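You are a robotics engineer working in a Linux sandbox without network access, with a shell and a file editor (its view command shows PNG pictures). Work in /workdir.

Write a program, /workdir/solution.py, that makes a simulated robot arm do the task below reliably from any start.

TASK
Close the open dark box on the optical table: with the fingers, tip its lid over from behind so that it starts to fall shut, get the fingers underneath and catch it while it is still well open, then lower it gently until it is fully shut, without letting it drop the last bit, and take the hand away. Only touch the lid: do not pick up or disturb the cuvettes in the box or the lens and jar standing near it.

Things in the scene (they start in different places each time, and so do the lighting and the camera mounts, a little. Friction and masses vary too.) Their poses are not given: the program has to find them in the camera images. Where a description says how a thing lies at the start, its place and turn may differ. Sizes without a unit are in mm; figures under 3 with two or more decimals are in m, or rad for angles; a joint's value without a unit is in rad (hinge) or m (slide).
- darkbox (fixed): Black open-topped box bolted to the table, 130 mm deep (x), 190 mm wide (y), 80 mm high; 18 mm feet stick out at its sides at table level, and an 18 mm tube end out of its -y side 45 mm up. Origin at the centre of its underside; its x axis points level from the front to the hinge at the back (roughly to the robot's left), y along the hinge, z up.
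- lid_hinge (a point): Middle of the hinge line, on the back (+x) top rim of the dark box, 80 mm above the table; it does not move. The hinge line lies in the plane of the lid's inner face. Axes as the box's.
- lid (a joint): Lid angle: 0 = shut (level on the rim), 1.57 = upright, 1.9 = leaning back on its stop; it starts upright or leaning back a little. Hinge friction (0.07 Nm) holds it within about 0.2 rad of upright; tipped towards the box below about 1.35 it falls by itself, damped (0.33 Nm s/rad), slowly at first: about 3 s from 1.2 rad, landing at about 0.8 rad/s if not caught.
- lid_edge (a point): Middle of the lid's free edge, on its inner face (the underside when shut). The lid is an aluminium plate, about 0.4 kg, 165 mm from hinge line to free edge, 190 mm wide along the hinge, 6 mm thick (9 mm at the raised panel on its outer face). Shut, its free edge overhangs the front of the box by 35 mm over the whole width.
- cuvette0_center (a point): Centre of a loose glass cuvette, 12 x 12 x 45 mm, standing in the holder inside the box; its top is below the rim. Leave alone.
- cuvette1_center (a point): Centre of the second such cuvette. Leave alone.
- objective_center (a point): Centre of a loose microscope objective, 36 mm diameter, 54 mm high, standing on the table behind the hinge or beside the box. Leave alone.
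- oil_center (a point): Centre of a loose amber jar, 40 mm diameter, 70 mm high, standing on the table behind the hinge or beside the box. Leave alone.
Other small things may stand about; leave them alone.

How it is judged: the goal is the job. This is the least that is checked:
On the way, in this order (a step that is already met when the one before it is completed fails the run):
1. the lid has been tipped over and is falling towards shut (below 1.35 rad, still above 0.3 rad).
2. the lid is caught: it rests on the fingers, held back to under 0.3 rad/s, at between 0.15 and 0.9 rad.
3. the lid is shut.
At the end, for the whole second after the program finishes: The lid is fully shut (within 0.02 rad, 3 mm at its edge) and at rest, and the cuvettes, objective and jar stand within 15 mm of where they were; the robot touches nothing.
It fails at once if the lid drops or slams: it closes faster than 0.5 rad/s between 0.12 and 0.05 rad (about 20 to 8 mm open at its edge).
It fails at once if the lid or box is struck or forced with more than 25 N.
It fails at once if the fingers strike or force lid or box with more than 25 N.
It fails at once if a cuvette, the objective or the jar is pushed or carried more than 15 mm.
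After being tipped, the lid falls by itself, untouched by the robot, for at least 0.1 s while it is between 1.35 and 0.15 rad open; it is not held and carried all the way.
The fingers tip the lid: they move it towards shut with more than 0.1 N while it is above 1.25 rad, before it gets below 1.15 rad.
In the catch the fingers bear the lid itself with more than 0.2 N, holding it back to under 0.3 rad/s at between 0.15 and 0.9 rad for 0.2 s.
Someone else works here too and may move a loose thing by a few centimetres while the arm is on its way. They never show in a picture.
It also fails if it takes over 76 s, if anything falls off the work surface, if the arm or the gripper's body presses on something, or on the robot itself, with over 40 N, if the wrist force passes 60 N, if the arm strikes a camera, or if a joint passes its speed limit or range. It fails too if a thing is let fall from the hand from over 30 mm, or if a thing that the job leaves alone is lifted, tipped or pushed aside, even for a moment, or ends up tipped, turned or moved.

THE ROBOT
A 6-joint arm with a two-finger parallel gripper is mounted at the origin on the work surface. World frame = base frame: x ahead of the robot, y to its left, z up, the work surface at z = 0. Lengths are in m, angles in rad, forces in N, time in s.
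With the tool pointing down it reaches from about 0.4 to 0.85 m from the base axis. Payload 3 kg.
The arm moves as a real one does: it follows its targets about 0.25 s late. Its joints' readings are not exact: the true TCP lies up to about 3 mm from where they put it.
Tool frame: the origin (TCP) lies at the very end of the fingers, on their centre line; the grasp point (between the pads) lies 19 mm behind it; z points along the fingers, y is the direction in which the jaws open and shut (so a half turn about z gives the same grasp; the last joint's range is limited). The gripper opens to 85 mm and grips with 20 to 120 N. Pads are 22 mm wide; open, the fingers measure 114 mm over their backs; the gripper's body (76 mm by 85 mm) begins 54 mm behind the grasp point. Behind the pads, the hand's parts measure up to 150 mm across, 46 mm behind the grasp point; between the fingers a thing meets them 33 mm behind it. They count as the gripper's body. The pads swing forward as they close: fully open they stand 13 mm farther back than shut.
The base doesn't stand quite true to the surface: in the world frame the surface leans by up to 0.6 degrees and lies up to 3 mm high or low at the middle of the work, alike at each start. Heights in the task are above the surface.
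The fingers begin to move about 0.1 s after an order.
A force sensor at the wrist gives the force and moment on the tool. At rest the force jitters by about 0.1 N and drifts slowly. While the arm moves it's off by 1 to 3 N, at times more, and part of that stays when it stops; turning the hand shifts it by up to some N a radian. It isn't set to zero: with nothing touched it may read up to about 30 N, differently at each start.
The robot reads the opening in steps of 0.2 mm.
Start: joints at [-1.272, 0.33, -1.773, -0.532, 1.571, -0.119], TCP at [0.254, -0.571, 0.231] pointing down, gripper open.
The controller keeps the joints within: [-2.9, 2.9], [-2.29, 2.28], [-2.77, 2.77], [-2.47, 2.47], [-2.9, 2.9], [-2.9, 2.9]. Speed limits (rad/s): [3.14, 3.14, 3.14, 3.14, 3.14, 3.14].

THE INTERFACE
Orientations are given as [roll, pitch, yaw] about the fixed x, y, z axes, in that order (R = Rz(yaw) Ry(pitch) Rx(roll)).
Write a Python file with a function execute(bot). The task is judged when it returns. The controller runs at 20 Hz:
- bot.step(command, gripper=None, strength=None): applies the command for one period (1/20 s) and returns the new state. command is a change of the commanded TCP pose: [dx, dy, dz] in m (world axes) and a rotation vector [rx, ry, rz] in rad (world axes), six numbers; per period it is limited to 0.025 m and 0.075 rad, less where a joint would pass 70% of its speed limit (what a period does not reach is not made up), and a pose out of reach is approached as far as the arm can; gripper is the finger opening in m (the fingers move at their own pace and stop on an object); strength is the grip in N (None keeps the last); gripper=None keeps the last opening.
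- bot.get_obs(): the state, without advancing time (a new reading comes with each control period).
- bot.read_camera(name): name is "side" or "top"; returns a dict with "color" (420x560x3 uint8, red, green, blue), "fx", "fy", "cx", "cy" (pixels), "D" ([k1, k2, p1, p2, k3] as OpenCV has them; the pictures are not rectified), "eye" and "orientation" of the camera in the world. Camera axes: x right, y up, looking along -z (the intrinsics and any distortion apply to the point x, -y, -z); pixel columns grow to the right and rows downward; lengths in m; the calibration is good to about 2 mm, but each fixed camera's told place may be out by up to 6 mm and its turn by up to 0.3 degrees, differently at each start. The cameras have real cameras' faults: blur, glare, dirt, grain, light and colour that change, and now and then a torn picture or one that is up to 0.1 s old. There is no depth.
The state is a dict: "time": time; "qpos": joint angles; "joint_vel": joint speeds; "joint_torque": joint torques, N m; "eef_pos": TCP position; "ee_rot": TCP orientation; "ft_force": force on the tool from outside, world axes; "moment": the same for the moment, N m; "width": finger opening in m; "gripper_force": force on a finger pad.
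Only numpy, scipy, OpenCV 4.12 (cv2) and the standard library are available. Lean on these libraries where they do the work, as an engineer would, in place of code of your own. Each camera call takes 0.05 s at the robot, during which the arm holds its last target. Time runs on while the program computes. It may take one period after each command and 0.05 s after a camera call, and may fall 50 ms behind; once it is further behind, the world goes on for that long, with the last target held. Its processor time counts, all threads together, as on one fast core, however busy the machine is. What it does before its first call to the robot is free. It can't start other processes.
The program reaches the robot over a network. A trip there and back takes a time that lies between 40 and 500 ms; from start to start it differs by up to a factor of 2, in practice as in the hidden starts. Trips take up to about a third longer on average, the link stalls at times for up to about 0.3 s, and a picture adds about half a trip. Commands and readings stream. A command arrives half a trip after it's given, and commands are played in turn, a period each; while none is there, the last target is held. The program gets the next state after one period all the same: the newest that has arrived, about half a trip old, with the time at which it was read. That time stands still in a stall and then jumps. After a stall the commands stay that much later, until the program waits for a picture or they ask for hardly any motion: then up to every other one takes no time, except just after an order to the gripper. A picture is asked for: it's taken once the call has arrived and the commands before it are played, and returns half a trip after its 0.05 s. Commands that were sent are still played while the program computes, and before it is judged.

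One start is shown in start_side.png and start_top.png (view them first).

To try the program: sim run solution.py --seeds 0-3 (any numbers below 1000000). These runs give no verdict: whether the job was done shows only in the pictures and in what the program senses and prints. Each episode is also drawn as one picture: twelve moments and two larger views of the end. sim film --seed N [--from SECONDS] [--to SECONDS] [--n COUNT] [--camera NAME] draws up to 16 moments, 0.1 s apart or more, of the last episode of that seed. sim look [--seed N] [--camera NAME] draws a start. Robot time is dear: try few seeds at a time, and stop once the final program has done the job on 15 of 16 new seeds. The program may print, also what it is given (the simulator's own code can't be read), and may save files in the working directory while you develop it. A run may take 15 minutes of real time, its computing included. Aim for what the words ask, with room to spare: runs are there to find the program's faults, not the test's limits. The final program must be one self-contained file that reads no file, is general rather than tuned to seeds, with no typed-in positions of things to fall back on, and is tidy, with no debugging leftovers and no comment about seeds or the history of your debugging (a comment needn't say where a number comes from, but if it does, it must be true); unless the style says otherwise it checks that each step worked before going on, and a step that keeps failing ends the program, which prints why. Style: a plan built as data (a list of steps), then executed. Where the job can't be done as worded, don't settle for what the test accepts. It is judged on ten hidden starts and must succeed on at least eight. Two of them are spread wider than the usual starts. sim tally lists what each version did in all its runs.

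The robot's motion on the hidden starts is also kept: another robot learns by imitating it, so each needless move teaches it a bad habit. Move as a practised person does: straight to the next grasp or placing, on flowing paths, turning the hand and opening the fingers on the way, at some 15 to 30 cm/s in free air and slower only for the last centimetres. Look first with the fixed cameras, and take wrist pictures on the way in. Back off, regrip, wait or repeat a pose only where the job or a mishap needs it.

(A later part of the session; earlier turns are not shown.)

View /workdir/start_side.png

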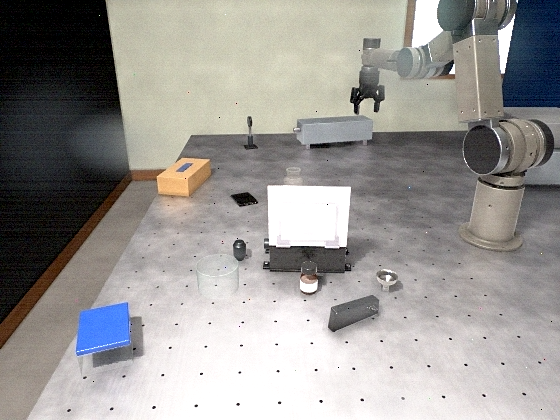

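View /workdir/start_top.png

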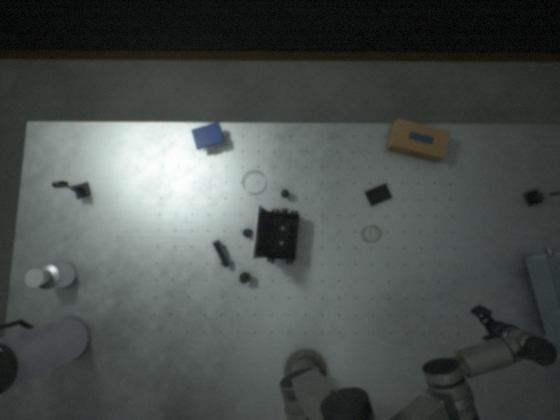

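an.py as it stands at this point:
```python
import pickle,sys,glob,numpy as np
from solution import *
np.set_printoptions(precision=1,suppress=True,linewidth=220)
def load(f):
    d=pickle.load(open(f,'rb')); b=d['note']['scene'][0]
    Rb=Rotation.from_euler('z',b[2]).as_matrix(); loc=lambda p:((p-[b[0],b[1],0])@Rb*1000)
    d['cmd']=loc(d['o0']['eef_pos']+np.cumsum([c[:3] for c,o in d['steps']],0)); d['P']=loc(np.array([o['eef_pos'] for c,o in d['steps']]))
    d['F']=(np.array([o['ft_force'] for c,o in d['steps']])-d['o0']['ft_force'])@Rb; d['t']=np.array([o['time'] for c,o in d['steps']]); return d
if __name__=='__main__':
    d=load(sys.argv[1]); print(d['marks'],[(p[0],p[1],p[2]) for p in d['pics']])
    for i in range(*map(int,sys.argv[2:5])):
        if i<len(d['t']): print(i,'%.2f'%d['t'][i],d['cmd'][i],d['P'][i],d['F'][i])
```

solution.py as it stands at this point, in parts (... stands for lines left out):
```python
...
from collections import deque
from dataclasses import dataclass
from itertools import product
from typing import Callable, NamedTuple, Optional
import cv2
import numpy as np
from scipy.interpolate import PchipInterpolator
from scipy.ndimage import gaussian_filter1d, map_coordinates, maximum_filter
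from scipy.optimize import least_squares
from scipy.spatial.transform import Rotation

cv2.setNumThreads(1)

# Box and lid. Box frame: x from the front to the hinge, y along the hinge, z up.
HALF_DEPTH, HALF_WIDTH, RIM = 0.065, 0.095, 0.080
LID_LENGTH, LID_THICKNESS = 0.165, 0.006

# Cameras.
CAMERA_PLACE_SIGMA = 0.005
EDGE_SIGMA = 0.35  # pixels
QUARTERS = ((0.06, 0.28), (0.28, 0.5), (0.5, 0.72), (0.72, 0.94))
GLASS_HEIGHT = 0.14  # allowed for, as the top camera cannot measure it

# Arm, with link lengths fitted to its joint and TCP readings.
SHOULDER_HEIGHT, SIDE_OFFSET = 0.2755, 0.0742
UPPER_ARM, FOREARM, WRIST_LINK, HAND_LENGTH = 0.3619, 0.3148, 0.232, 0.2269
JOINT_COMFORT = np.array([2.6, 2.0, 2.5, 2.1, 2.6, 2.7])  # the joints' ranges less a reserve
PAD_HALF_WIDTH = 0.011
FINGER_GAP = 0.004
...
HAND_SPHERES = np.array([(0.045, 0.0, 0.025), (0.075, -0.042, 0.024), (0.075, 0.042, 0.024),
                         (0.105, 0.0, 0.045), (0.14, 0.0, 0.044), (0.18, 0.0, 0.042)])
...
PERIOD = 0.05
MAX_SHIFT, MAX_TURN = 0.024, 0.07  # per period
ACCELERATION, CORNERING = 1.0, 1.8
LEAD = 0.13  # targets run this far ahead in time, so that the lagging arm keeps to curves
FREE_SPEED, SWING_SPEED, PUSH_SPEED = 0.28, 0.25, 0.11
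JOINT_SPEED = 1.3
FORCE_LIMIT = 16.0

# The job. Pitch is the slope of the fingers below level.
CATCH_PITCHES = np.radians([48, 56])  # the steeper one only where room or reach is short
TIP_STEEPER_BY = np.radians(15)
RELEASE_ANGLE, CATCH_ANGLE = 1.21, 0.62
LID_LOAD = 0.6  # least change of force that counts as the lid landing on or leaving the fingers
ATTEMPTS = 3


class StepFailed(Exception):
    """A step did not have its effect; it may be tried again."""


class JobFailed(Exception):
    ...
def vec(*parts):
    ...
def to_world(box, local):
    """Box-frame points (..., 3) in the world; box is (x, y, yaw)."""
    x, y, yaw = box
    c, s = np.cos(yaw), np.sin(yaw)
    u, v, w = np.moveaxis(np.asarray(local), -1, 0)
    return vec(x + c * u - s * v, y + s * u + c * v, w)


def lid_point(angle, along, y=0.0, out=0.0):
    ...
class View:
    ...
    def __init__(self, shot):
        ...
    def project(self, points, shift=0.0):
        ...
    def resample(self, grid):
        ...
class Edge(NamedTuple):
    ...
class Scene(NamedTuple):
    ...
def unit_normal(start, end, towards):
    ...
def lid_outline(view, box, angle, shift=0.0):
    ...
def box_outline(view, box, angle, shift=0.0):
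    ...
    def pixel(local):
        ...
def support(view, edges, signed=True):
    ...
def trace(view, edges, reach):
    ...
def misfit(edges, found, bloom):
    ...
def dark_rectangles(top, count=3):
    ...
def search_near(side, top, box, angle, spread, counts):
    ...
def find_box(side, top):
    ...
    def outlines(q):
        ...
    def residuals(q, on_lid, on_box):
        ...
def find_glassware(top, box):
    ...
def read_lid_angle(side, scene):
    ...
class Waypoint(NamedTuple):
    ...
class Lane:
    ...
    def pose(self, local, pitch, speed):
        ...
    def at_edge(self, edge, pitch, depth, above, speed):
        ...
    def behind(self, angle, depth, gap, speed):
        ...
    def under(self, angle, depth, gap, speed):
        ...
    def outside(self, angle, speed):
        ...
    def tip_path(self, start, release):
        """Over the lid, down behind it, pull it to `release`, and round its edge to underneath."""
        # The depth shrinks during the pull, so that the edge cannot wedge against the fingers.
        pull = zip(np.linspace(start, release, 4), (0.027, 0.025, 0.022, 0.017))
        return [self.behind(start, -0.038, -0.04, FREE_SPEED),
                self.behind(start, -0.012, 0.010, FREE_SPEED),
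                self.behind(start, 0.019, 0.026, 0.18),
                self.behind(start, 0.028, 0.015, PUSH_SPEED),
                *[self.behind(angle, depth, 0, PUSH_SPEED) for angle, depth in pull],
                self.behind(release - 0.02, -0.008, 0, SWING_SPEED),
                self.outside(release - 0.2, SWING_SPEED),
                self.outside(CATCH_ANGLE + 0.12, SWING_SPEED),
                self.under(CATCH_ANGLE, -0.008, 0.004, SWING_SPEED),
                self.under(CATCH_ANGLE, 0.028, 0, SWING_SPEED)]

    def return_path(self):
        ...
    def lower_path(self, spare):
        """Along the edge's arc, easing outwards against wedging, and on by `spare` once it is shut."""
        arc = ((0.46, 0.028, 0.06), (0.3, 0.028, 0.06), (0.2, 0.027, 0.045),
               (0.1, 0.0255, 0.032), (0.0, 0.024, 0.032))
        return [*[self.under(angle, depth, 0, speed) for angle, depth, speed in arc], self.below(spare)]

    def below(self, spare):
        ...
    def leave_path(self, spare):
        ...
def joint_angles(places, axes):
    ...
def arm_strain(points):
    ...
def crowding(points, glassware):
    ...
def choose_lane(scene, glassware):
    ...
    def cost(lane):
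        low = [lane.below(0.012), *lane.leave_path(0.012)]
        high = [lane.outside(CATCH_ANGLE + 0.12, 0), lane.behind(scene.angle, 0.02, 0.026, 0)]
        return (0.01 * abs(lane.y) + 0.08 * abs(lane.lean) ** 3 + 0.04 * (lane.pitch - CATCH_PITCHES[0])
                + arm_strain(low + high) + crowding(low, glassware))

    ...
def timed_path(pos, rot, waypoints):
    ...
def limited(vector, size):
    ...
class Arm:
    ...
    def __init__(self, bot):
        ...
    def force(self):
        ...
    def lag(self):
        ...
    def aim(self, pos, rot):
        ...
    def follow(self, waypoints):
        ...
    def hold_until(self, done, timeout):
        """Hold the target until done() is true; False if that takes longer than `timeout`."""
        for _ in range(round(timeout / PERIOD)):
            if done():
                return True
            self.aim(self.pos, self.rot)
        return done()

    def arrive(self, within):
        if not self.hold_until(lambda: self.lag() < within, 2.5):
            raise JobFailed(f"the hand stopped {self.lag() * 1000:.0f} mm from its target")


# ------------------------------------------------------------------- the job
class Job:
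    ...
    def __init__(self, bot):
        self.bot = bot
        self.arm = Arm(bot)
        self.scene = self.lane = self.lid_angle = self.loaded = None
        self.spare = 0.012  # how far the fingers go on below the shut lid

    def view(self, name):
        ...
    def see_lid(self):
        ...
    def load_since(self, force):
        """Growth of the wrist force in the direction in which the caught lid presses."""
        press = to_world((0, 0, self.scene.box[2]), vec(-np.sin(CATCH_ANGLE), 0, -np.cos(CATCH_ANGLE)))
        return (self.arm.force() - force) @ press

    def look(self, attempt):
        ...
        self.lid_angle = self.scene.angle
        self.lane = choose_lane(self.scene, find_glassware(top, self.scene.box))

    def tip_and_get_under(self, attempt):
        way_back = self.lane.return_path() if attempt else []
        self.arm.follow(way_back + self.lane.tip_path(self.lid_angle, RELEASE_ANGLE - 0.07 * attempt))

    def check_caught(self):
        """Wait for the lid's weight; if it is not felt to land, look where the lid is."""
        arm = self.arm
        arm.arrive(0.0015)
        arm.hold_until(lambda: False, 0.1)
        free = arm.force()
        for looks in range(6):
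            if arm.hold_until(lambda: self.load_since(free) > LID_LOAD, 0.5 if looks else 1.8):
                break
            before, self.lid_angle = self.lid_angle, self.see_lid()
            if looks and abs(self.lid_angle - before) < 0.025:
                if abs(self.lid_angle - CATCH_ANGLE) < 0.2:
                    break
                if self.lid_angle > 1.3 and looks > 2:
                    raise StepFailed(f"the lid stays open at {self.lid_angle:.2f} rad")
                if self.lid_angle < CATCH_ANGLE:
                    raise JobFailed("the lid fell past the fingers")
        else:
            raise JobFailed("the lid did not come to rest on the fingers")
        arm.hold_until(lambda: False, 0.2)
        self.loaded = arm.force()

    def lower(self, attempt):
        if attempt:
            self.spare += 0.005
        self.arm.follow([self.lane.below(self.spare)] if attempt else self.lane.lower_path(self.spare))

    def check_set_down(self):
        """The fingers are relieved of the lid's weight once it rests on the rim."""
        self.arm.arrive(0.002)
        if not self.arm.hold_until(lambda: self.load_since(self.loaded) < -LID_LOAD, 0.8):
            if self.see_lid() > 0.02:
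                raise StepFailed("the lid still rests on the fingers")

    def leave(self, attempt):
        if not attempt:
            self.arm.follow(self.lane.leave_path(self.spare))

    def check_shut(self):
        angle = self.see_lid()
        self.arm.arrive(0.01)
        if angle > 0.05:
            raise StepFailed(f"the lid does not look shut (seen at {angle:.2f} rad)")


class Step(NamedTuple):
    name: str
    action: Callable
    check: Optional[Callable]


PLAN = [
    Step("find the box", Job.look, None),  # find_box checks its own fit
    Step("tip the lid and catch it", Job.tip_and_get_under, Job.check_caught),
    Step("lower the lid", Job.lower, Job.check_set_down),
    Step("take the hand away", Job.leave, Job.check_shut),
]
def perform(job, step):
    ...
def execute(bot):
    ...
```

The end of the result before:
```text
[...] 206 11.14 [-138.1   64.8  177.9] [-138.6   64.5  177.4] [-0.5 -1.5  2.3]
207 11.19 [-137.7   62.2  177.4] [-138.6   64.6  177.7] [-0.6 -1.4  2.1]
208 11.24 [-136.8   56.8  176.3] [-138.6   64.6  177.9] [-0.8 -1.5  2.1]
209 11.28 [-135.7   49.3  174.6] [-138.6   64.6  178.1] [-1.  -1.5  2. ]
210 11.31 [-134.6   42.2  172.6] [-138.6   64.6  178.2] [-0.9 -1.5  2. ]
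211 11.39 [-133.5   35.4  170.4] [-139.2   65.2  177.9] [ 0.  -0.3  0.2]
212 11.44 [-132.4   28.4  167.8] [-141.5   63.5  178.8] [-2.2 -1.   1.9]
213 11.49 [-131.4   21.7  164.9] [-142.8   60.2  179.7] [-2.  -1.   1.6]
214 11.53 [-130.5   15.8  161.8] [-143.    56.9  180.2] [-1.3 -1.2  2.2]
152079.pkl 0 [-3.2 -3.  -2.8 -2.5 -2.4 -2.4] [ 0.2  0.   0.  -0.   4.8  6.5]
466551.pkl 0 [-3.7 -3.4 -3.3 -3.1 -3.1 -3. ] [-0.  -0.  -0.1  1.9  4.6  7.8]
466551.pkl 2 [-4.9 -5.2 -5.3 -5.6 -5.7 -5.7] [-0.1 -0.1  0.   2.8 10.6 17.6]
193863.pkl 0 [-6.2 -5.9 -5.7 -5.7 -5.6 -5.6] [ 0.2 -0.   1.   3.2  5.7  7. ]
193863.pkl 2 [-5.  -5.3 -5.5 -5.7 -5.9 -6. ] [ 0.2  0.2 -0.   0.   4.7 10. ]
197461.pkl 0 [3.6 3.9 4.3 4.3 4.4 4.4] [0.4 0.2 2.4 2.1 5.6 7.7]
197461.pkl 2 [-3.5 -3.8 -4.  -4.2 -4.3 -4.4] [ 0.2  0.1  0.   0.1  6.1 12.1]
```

```bash
cd /workdir; sim film --seed 29 --from 3.2 --to 10.7 --n 16
```

```text
picture: /workdir/pics/part_0_29.png
```

View /workdir/pics/part_0_29.png

```bash
cd /workdir; sim film --seed 29 --from 8.5 --to 11 --n 4 --camera top
```

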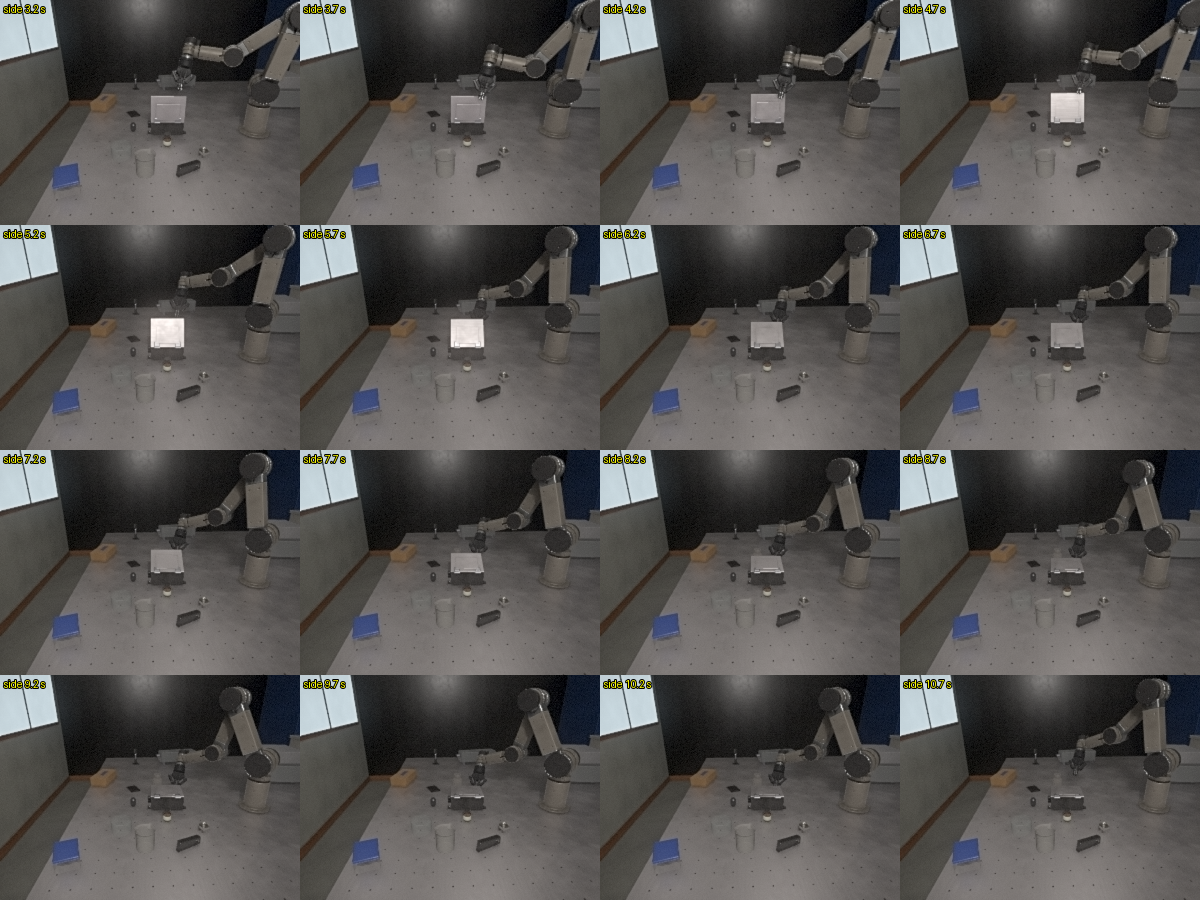

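```text
picture: /workdir/pics/part_1_29.png
```

View /workdir/pics/part_1_29.png

```bash
cd /workdir; cat > summ.py <<'E'
from an import *
import solution as S
Z=getattr(S,'SURFACE_Z',0)*1000
for f in sorted(glob.glob('data/r_*'))[-int(sys.argv[1]):]:
    d=load(f); m=dict(d['marks']); P,F,t=d['P'].copy(),d['F'],d['t']; P[:,2]-=Z; b,th,sh,y,lean,pitch=d['note']['scene']
    a,c=m['tip the lid and catch it'],m.get('lower the lid')
    if not c: print(f,'incomplete');continue
    free=np.median(F[c-1:c+2],0); k=np.argmax(P[:a,0]); R=np.hypot(P[:,0]-65,P[:,2]-80)
    rel=k+np.argmax((P[k:a,0]<40)&(R[k:a]>165)); inn=rel+3+np.argmax(R[rel+3:a]<155)
    press=np.array([-.58,0,-.81]); ld=(F-free)@press; land=a-1
    while ld[land]>.6: land-=1
    up=c-1
    while ld[up]<.7: up-=1
    n=np.array([np.sin(pitch),0,np.cos(pitch)]); e=lambda i:(P[i]-[-100,0,80])@n+11
    ang=np.arctan2(P[:,2]+11*np.cos(pitch)+25*np.sin(pitch)-80,165)
    w=[i for i in range(a,up-2) if -.03<ang[i]<.2 and t[i+2]>t[i]]; om=max((P[i,2]-P[i+2,2])/(t[i+2]-t[i])/165 for i in w)
    pics=[(p[1],round(read_lid_angle(View(p[3]),Scene(b,th,sh)),2)) for p in d['pics'][2:]]
    print(f[-10:-4],'%.2f %.2f %3.0f th%.2f L%5.2f %5.2f'%(*b[:2],np.degrees(b[2]),th,y,lean),'| tipF %.1f'%np.linalg.norm(F[k:rel]-np.median(F[k-5:k],0),axis=1).max(),'fall %.2f margin %.2f hold %.2f load %.1f'%(t[land]-t[rel],t[land]-t[inn],t[a+3]-t[land],ld[a-3:a].mean()),
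      '| lowF %.1f om %.2f setdown e %.1f end %.1f'%(np.linalg.norm(F[a:c]-free,axis=1).max(),om,e(up),e(c)),'T %.1f'%t[d['note']['end']-1],[(i,float(x)) for i,x in pics])
E
python3 summ.py 4
```

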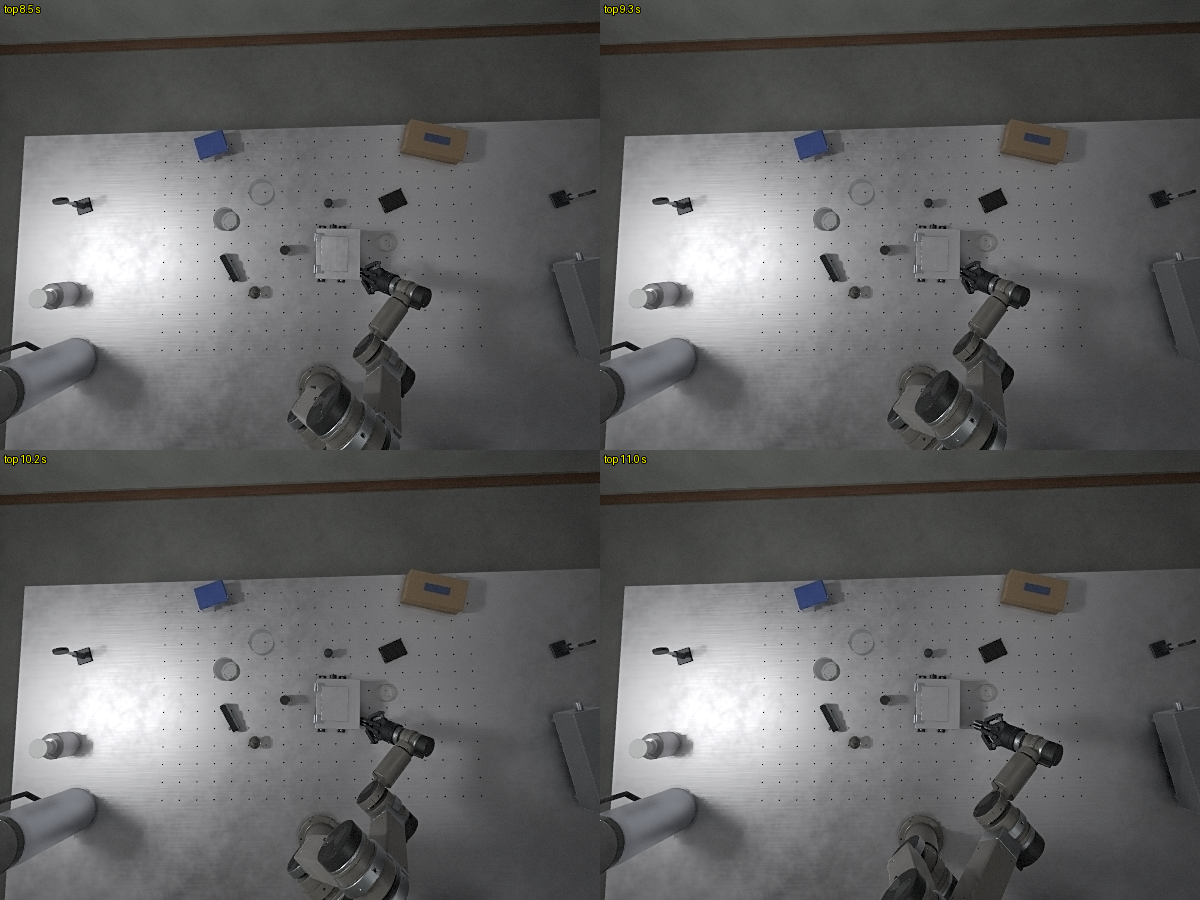

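```text
152079 0.50 0.14  56 th1.55 L-0.06 -0.24 | tipF 2.4 fall 2.27 margin 1.35 hold 0.49 load 1.2 | lowF 1.9 om 0.21 setdown e -2.2 end -11.0 T 12.2 [(226, -0.01)]
466551 0.52 -0.05  87 th1.69 L 0.06  0.24 | tipF 7.2 fall 1.49 margin 0.59 hold 0.47 load 1.5 | lowF 2.2 om 0.21 setdown e -4.4 end -11.0 T 11.1 [(206, -0.02)]
193863 0.61 -0.11 103 th1.56 L 0.00  0.00 | tipF 2.4 fall 2.64 margin 1.75 hold 0.50 load 1.7 | lowF 3.4 om 0.21 setdown e -5.6 end -11.7 T 12.4 [(228, 0.04)]
197461 0.60 0.10 102 th1.66 L 0.00  0.00 | tipF 9.5 fall 2.17 margin 1.23 hold 0.48 load 1.1 | lowF 2.2 om 0.21 setdown e 3.0 end -11.9 T 13.3 [(240, -0.01)]
```

```bash
cd /workdir; python3 - <<'E'
s=open('solution.py').read()
def rep(a,b):
    global s
    assert s.count(a)==1,a
    s=s.replace(a,b)
rep("LID_LENGTH, LID_THICKNESS = 0.165, 0.006\n","LID_LENGTH, LID_THICKNESS = 0.165, 0.006\nSURFACE_Z = -0.003  # the table's height in the robot's frame, from touching the shut lid\n")
rep("y + s * u + c * v, w)","y + s * u + c * v, SURFACE_Z + w)")
rep("TIP_STEEPER_BY = np.radians(15)","TIP_STEEPER_BY = np.radians(21)")
rep("1.21, 0.62","1.21, 0.6")
rep("""                self.behind(start, -0.012, 0.010, FREE_SPEED),
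                self.behind(start, 0.019, 0.026, 0.18),
                self.behind(start, 0.028, 0.015, PUSH_SPEED),""","""                self.behind(start, -0.015, 0.012, FREE_SPEED),
                self.behind(start, 0.014, 0.032, 0.18),
                self.behind(start, 0.027, 0.020, PUSH_SPEED),""")
rep("(0.027, 0.025, 0.022, 0.017)","(0.024, 0.022, 0.020, 0.016)")
rep("lane.behind(scene.angle, 0.02, 0.026, 0)","lane.behind(scene.angle, 0.014, 0.032, 0)")
rep("((0.46, 0.028, 0.06), (0.3, 0.028, 0.06), (0.2, 0.027, 0.045),","((0.45, 0.028, 0.05), (0.3, 0.028, 0.05), (0.2, 0.027, 0.042),")
rep("LID_LOAD = 0.6  # least change of force that counts as the lid landing on or leaving the fingers\n","LID_LOAD = 0.7  # least change of force that counts as the lid landing on or leaving the fingers\nSPARE_TRAVEL = 0.013  # how far the fingers go on, away from the lid's edge, once it should be shut\n")
rep("[lane.below(0.012), *lane.leave_path(0.012)]","[lane.below(SPARE_TRAVEL), *lane.leave_path(SPARE_TRAVEL)]")
rep("self.spare = 0.012  # how far the fingers go on below the shut lid","self.spare = SPARE_TRAVEL")
rep("""        press = to_world((0, 0, self.scene.box[2]), vec(-np.sin(CATCH_ANGLE), 0, -np.cos(CATCH_ANGLE)))
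""","""        press = Rotation.from_euler("ZY", [self.scene.box[2], CATCH_ANGLE]).apply((0, 0, -1))
""")
rep("""    def arrive(self""","""    def hold(self, duration):
        self.hold_until(lambda: False, duration)

    def arrive(self""")
a=s.index("    def check_caught"); b=s.index("    def lower(self")
s=s[:a]+'''    def feel_landing(self, unloaded, timeout):
        """Whether the lid's weight comes onto the fingers within `timeout`, and stays there."""
        def loaded():
            return self.load_since(unloaded) > LID_LOAD

        if not self.arm.hold_until(loaded, timeout):
            return False
        self.arm.hold(0.2)
        return loaded()

    def seen_resting(self):
        """Whether two pictures show the lid at rest on the fingers; raises if it rests elsewhere."""
        before = self.see_lid()
        self.arm.hold(0.6)
        self.lid_angle = self.see_lid()
        if abs(self.lid_angle - before) > 0.025:
            return False
        if self.lid_angle > 1.33:
            raise StepFailed(f"the lid stays open at {self.lid_angle:.2f} rad")
        if self.lid_angle < CATCH_ANGLE - 0.2:
            raise JobFailed("the lid fell past the fingers")
        return self.lid_angle < CATCH_ANGLE + 0.2

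    def check_caught(self):
        """Wait for the lid's weight; if it is not felt to land, look where the lid is."""
        self.arm.arrive(0.003)
        unloaded = self.arm.force()
        for timeout in (2.5, 1.0, 1.0, 1.0):
            if self.feel_landing(unloaded, timeout) or self.seen_resting():
                self.loaded = self.arm.force()
                return
        raise JobFailed("the lid did not come to rest on the fingers")

'''+s[b:]
a=s.index("    def leave(self"); b=s.index("class Step(")
s=s[:a]+'''    def leave(self, attempt):
        self.arm.follow(self.lane.leave_path(self.spare))

    def check_shut(self):
        if not any(self.see_lid() < 0.05 for _ in range(ATTEMPTS)):
            raise JobFailed("the lid does not look shut")
        self.arm.arrive(0.01)


'''+s[b:]
rep("""        angle = self.see_lid()""","") if False else None
open('solution.py','w').write(s)
E
sed -i 's/^press=.*//' summ.py; cat solution.py wrap.py > dev.py; sim run dev.py --seeds 0,1,5,6,18,22,26,31 | grep -v -e pkl -e drawn -e printed; python3 summ.py 8
```

```text
seed 0: ran (14.02 s, 0.28 s of it while the program computed)
  peaks (forces smoothed over 0.04 s; joint_speed as a share of its limit): {'wrist_N': 4.02, 'joint_speed': 0.25}
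    The lid is shut.
    [ 0.612 -0.028  1.388] 1.61 [-0.06 -0.24  0.84] t 12.5833
seed 1: ran (14.29 s, 0.27 s of it while the program computed)
  peaks (forces smoothed over 0.04 s; joint_speed as a share of its limit): {'wrist_N': 2.82, 'joint_speed': 0.41}
    The lid is shut.
    [0.581 0.225 2.423] 1.6 [0.   0.   0.84] t 12.8333
seed 5: ran (13.64 s, 0.28 s of it while the program computed)
  peaks (forces smoothed over 0.04 s; joint_speed as a share of its limit): {'wrist_N': 3.1, 'joint_speed': 0.23}
    The lid is shut.
    [ 0.663 -0.022  1.389] 1.55 [-0.03  0.    0.84] t 12.2167
seed 6: ran (13.02 s, 0.18 s of it while the program computed)
  peaks (forces smoothed over 0.04 s; joint_speed as a share of its limit): {'wrist_N': 3.98, 'joint_speed': 0.26}
    The lid is shut.
    [ 0.489 -0.049  1.692] 1.61 [0.06 0.   0.84] t 11.5917
seed 18: ran (10.83 s, 0.27 s of it while the program computed)
  peaks (forces smoothed over 0.04 s; joint_speed as a share of its limit): {'wrist_N': 20.18, 'joint_speed': 0.25}
    Stopped at 'lower the lid': the hand ran into something
    [ 0.619 -0.064  1.427] 1.65 [-0.06 -0.24  0.84] t 9.35
seed 22: ran (13.58 s, 0.28 s of it while the program computed)
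  peaks (forces smoothed over 0.04 s; joint_speed as a share of its limit): {'wrist_N': 3.39, 'joint_speed': 0.31}
    The lid is shut.
    [ 0.449 -0.079  1.817] 1.68 [0.06 0.   0.84] t 12.125
seed 26: ran (14.14 s, 0.26 s of it while the program computed)
  peaks (forces smoothed over 0.04 s; joint_speed as a share of its limit): {'wrist_N': 4.3, 'joint_speed': 0.42}
    The lid is shut.
    [0.639 0.016 2.237] 1.7 [0.   0.24 0.84] t 12.7333
seed 31: ran (13.56 s, 0.28 s of it while the program computed)
  peaks (forces smoothed over 0.04 s; joint_speed as a share of its limit): {'wrist_N': 3.83, 'joint_speed': 0.33}
    The lid is shut.
    [ 0.628 -0.097  1.715] 1.67 [-0.03  0.    0.84] t 12.0083
8 run
760508 0.49 -0.05  97 th1.61 L 0.06  0.00 | tipF 5.1 fall 1.60 margin 0.64 hold 0.46 load 1.8 | lowF 1.9 om 0.21 setdown e 1.0 end -12.5 T 11.6 [(212, -0.01)]
431649 0.61 -0.03  80 th1.61 L-0.06 -0.24 | tipF 3.9 fall 2.33 margin 1.39 hold 0.56 load 0.9 | lowF 1.7 om 0.19 setdown e 2.4 end -12.6 T 12.6 [(233, -0.01)]
837612 0.58 0.23 139 th1.60 L 0.00  0.00 | tipF 2.4 fall 1.70 margin 0.79 hold 0.47 load 1.3 | lowF 2.8 om 0.21 setdown e -1.1 end -12.3 T 12.8 [(234, -0.01)]
494628 0.66 -0.02  80 th1.55 L-0.03  0.00 | tipF 3.1 fall 1.61 margin 0.66 hold 0.45 load 1.5 | lowF 2.2 om 0.20 setdown e 0.8 end -12.8 T 12.2 [(221, -0.03)]
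Traceback (most recent call last):
  File "/workdir/summ.py", line 13, in <module>
    while ld[up]<.7: up-=1
          ~~^^^^
IndexError: index -173 is out of bounds for axis 0 with size 172
```

```bash
cd /workdir; f=$(ls data/r_* | tail -4 | head -1); echo $f; python3 an.py $f 100 200 2; sim film --seed 18 --from 8.4 --to 10.8 --n 4 --camera top; ls pics/film*18*
```

```text
data/r_1799215983025538819.pkl
[('find the box', 0), ('tip the lid and catch it', 152), ('lower the lid', 172)] [('side', 0, 0.2083), ('top', 0, 0.475)]
100 5.78 [-85.3 -60.  144.3] [-11.2 -60.6 248.2] [ 1.8 -0.3  1.7]
102 5.88 [-62.8 -60.  137.4] [-36.3 -60.7 244.7] [1.5 0.7 1.2]
104 5.99 [-54.2 -60.  138.2] [-59.9 -60.6 233.1] [1.1 0.1 2.1]
106 6.08 [-58.4 -60.  141. ] [-75.5 -60.5 216.8] [0.7 0.1 1.5]
108 6.19 [-60.6 -60.  142. ] [-86.2 -60.2 193. ] [0.4 0.  0.4]
110 6.29 [-60.6 -60.  142. ] [-87.8 -60.6 174.7] [0.4 0.4 0.5]
112 6.38 [-60.6 -60.  142. ] [-84.7 -60.9 161.2] [-0.1  0.5  0.4]
114 6.48 [-60.6 -60.  142. ] [-75.9 -60.8 151.7] [ 1.4 -0.3  1.6]
116 6.60 [-60.6 -60.  142. ] [-68.1 -60.5 146.1] [ 1.5 -0.5  1.2]
118 6.70 [-60.6 -60.  142. ] [-64.9 -60.3 144.4] [ 1.7 -0.2  1.9]
120 6.78 [-60.6 -60.  142. ] [-63.4 -60.2 143.8] [ 1.6 -0.2  1.6]
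122 6.88 [-60.6 -60.  142. ] [-62.3 -60.2 143.5] [ 1.3 -0.3  1.5]
124 6.99 [-60.6 -60.  142. ] [-61.6 -60.1 143.2] [ 1.5 -0.   1.6]
126 7.10 [-60.6 -60.  142. ] [-61.2 -60.1 143.1] [ 1.4 -0.2  1.7]
128 7.18 [-60.6 -60.  142. ] [-61.1 -60.1 143.1] [ 1.4 -0.1  1.7]
130 7.30 [-60.6 -60.  142. ] [-61.  -60.1 143.1] [ 1.3 -0.2  1.8]
132 7.40 [-60.6 -60.  142. ] [-60.9 -60.1 143. ] [ 1.4 -0.1  1.7]
134 7.50 [-60.6 -60.  142. ] [-60.9 -60.1 143. ] [ 1.3 -0.1  1.8]
136 7.59 [-60.6 -60.  142. ] [-60.9 -60.1 143. ] [ 1.3 -0.1  1.7]
138 7.66 [-60.6 -60.  142. ] [-60.9 -60.1 143. ] [ 1.5 -0.2  1.7]
140 7.79 [-60.6 -60.  142. ] [-60.9 -60.1 143. ] [ 1.1 -0.1  1.8]
142 7.90 [-60.6 -60.  142. ] [-60.9 -60.1 143. ] [ 1.4 -0.   1.7]
144 7.97 [-60.6 -60.  142. ] [-60.9 -60.1 143. ] [ 1.2 -0.2  1.7]
146 8.09 [-60.6 -60.  142. ] [-60.9 -60.1 143. ] [ 0.5 -0.4  0.5]
148 8.20 [-60.6 -60.  142. ] [-60.9 -60.1 143. ] [ 0.4 -0.4  0.8]
150 8.28 [-60.6 -60.  142. ] [-60.9 -60.1 143. ] [ 0.5 -0.5  0.7]
152 8.39 [-61.9 -60.  140.1] [-60.9 -60.1 143. ] [ 0.3 -0.6  0.5]
154 8.49 [-66.  -60.  133.8] [-60.9 -60.1 143. ] [ 0.3 -0.7  0.5]
156 8.56 [-68.7 -60.  129.1] [-60.9 -60.1 143. ] [ 0.4 -0.5  0.5]
158 8.70 [-71.1 -60.  124.7] [-61.  -60.2 141.9] [-0.3  0.6  1.9]
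160 8.79 [-73.3 -60.  120.3] [-61.1 -60.7 139.3] [ 0.2 -0.1  1.6]
162 8.88 [-75.4 -60.  115.7] [-61.9 -61.  136.3] [-8.5  1.4  6.9]
164 8.98 [-77.3 -60.  111. ] [-64.5 -61.4 132.1] [-10.4   3.    8.7]
166 9.10 [-79.  -60.  106.4] [-67.6 -61.4 127. ] [-11.8   2.5   8.7]
168 9.18 [-80.7 -60.  101.7] [-69.6 -61.4 123.3] [-12.6   2.6   8.3]
170 9.30 [-82.3 -60.   96.9] [-72.3 -61.4 118.2] [-13.9   2.3   8.9]
picture: /workdir/pics/part_2_18.png
pics/film_46_18.png
```

View /workdir/pics/film_46_18.png

View /workdir/pics/part_2_18.png

```bash
cd /workdir; python3 - <<'E'
from an import *
d=load('data/r_1799215983025538819.pkl'); b=d['note']['scene'][0]; Rb=Rotation.from_euler('z',b[2]).as_matrix()
np.set_printoptions(precision=3)
o0=d['steps'][140][1]
for i in (150,160,161,162,163,165,168,171):
    o=d['steps'][i][1]; F=(o['ft_force']-o0['ft_force'])@Rb; M=(o['moment']-o0['moment'])@Rb; print(i,d['P'][i],F,M,np.cross(F,M)/(F@F),o['width'],o['gripper_force'])
E
```

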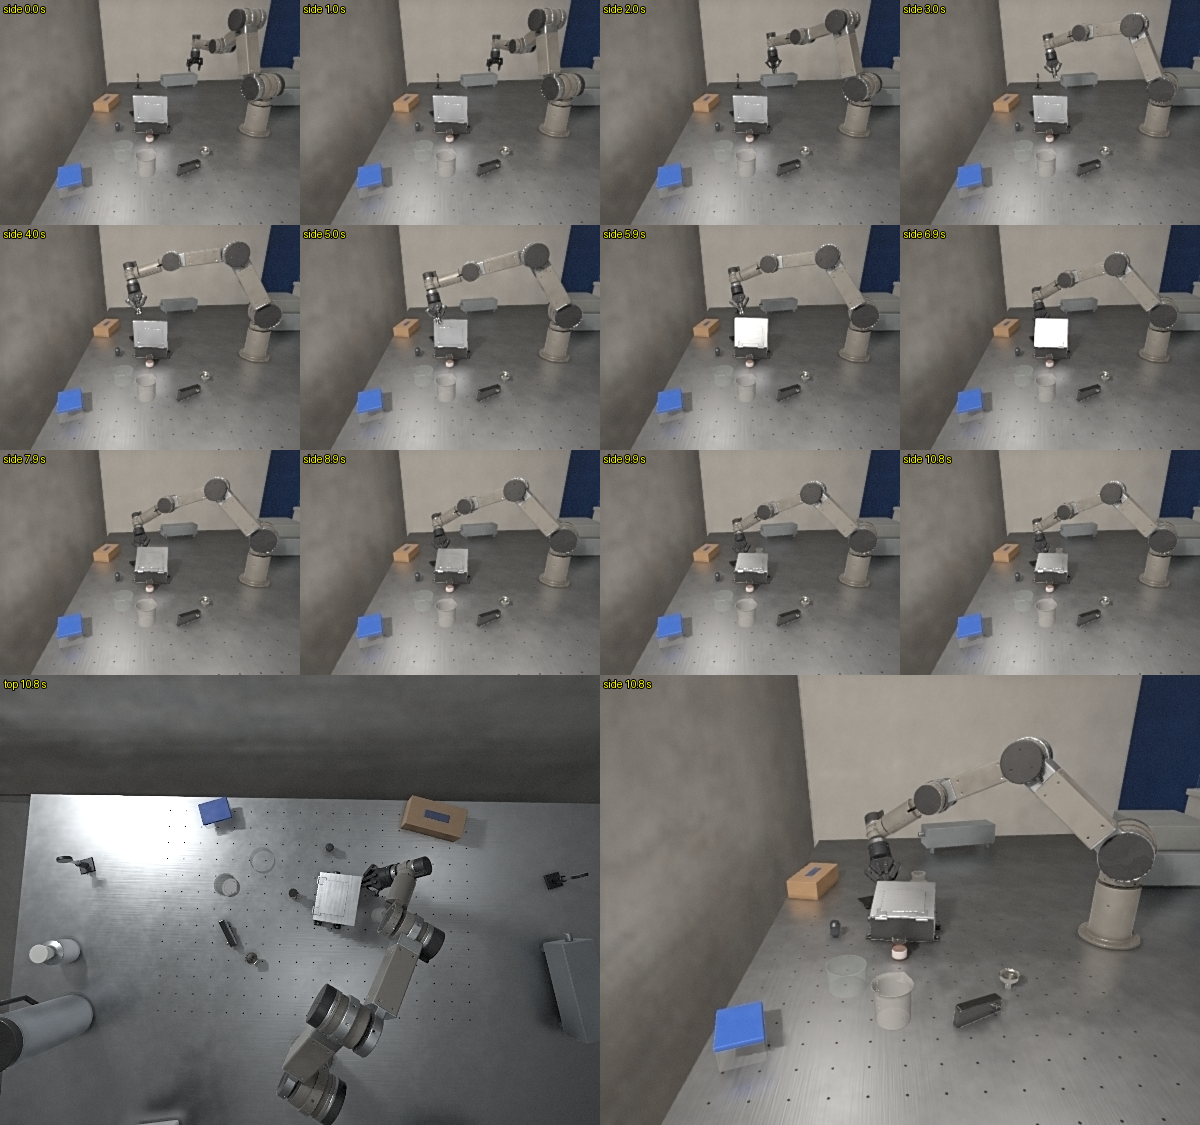

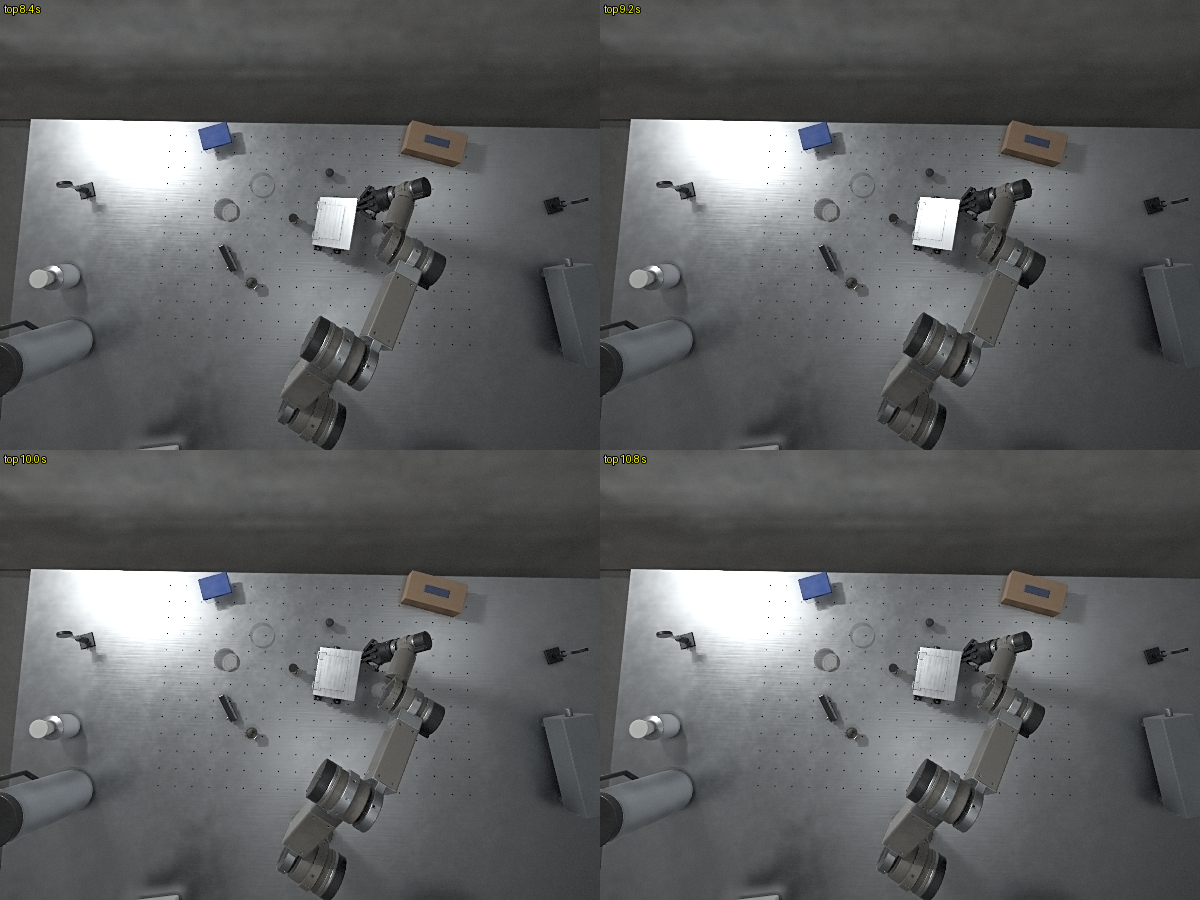

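```text
150 [-60.91  -60.111 142.992] [-0.638 -0.363 -1.151] [-0.071  0.244 -0.006] [ 0.152  0.042 -0.097] 0.004066 0.7079621963202953
160 [-61.111 -60.671 139.339] [-0.934 -0.015 -0.274] [0.05  0.153 0.082] [ 0.043  0.067 -0.15 ] 0.004066 0.4956916195806116
161 [-61.175 -60.829 137.819] [-1.866 -0.341  1.168] [0.055 0.127 0.08 ] [-0.035  0.043 -0.044] 0.004066 0.4909051302820444
162 [-61.943 -60.995 136.271] [-9.649  1.459  5.069] [0.35  0.403 0.442] [-0.012  0.05  -0.036] 0.004066 0.5378917761845514
163 [-63.68  -61.285 133.463] [-11.286   1.317   6.666] [0.363 0.482 0.462] [-0.015  0.044 -0.034] 0.004066 0.3157773579005152
165 [-65.857 -61.362 129.953] [-11.688   2.622   6.641] [0.434 0.543 0.59 ] [-0.011  0.052 -0.04 ] 0.004066 0.26084079378051683
168 [-69.648 -61.367 123.342] [-13.72    2.651   6.449] [0.469 0.727 0.66 ] [-0.012  0.051 -0.047] 0.004066 0.24956826644483954
171 [-73.421 -61.372 115.97 ] [-15.931   2.545   7.175] [0.503 0.921 0.724] [-0.015  0.049 -0.051] 0.004066 0.2256048348499462
```

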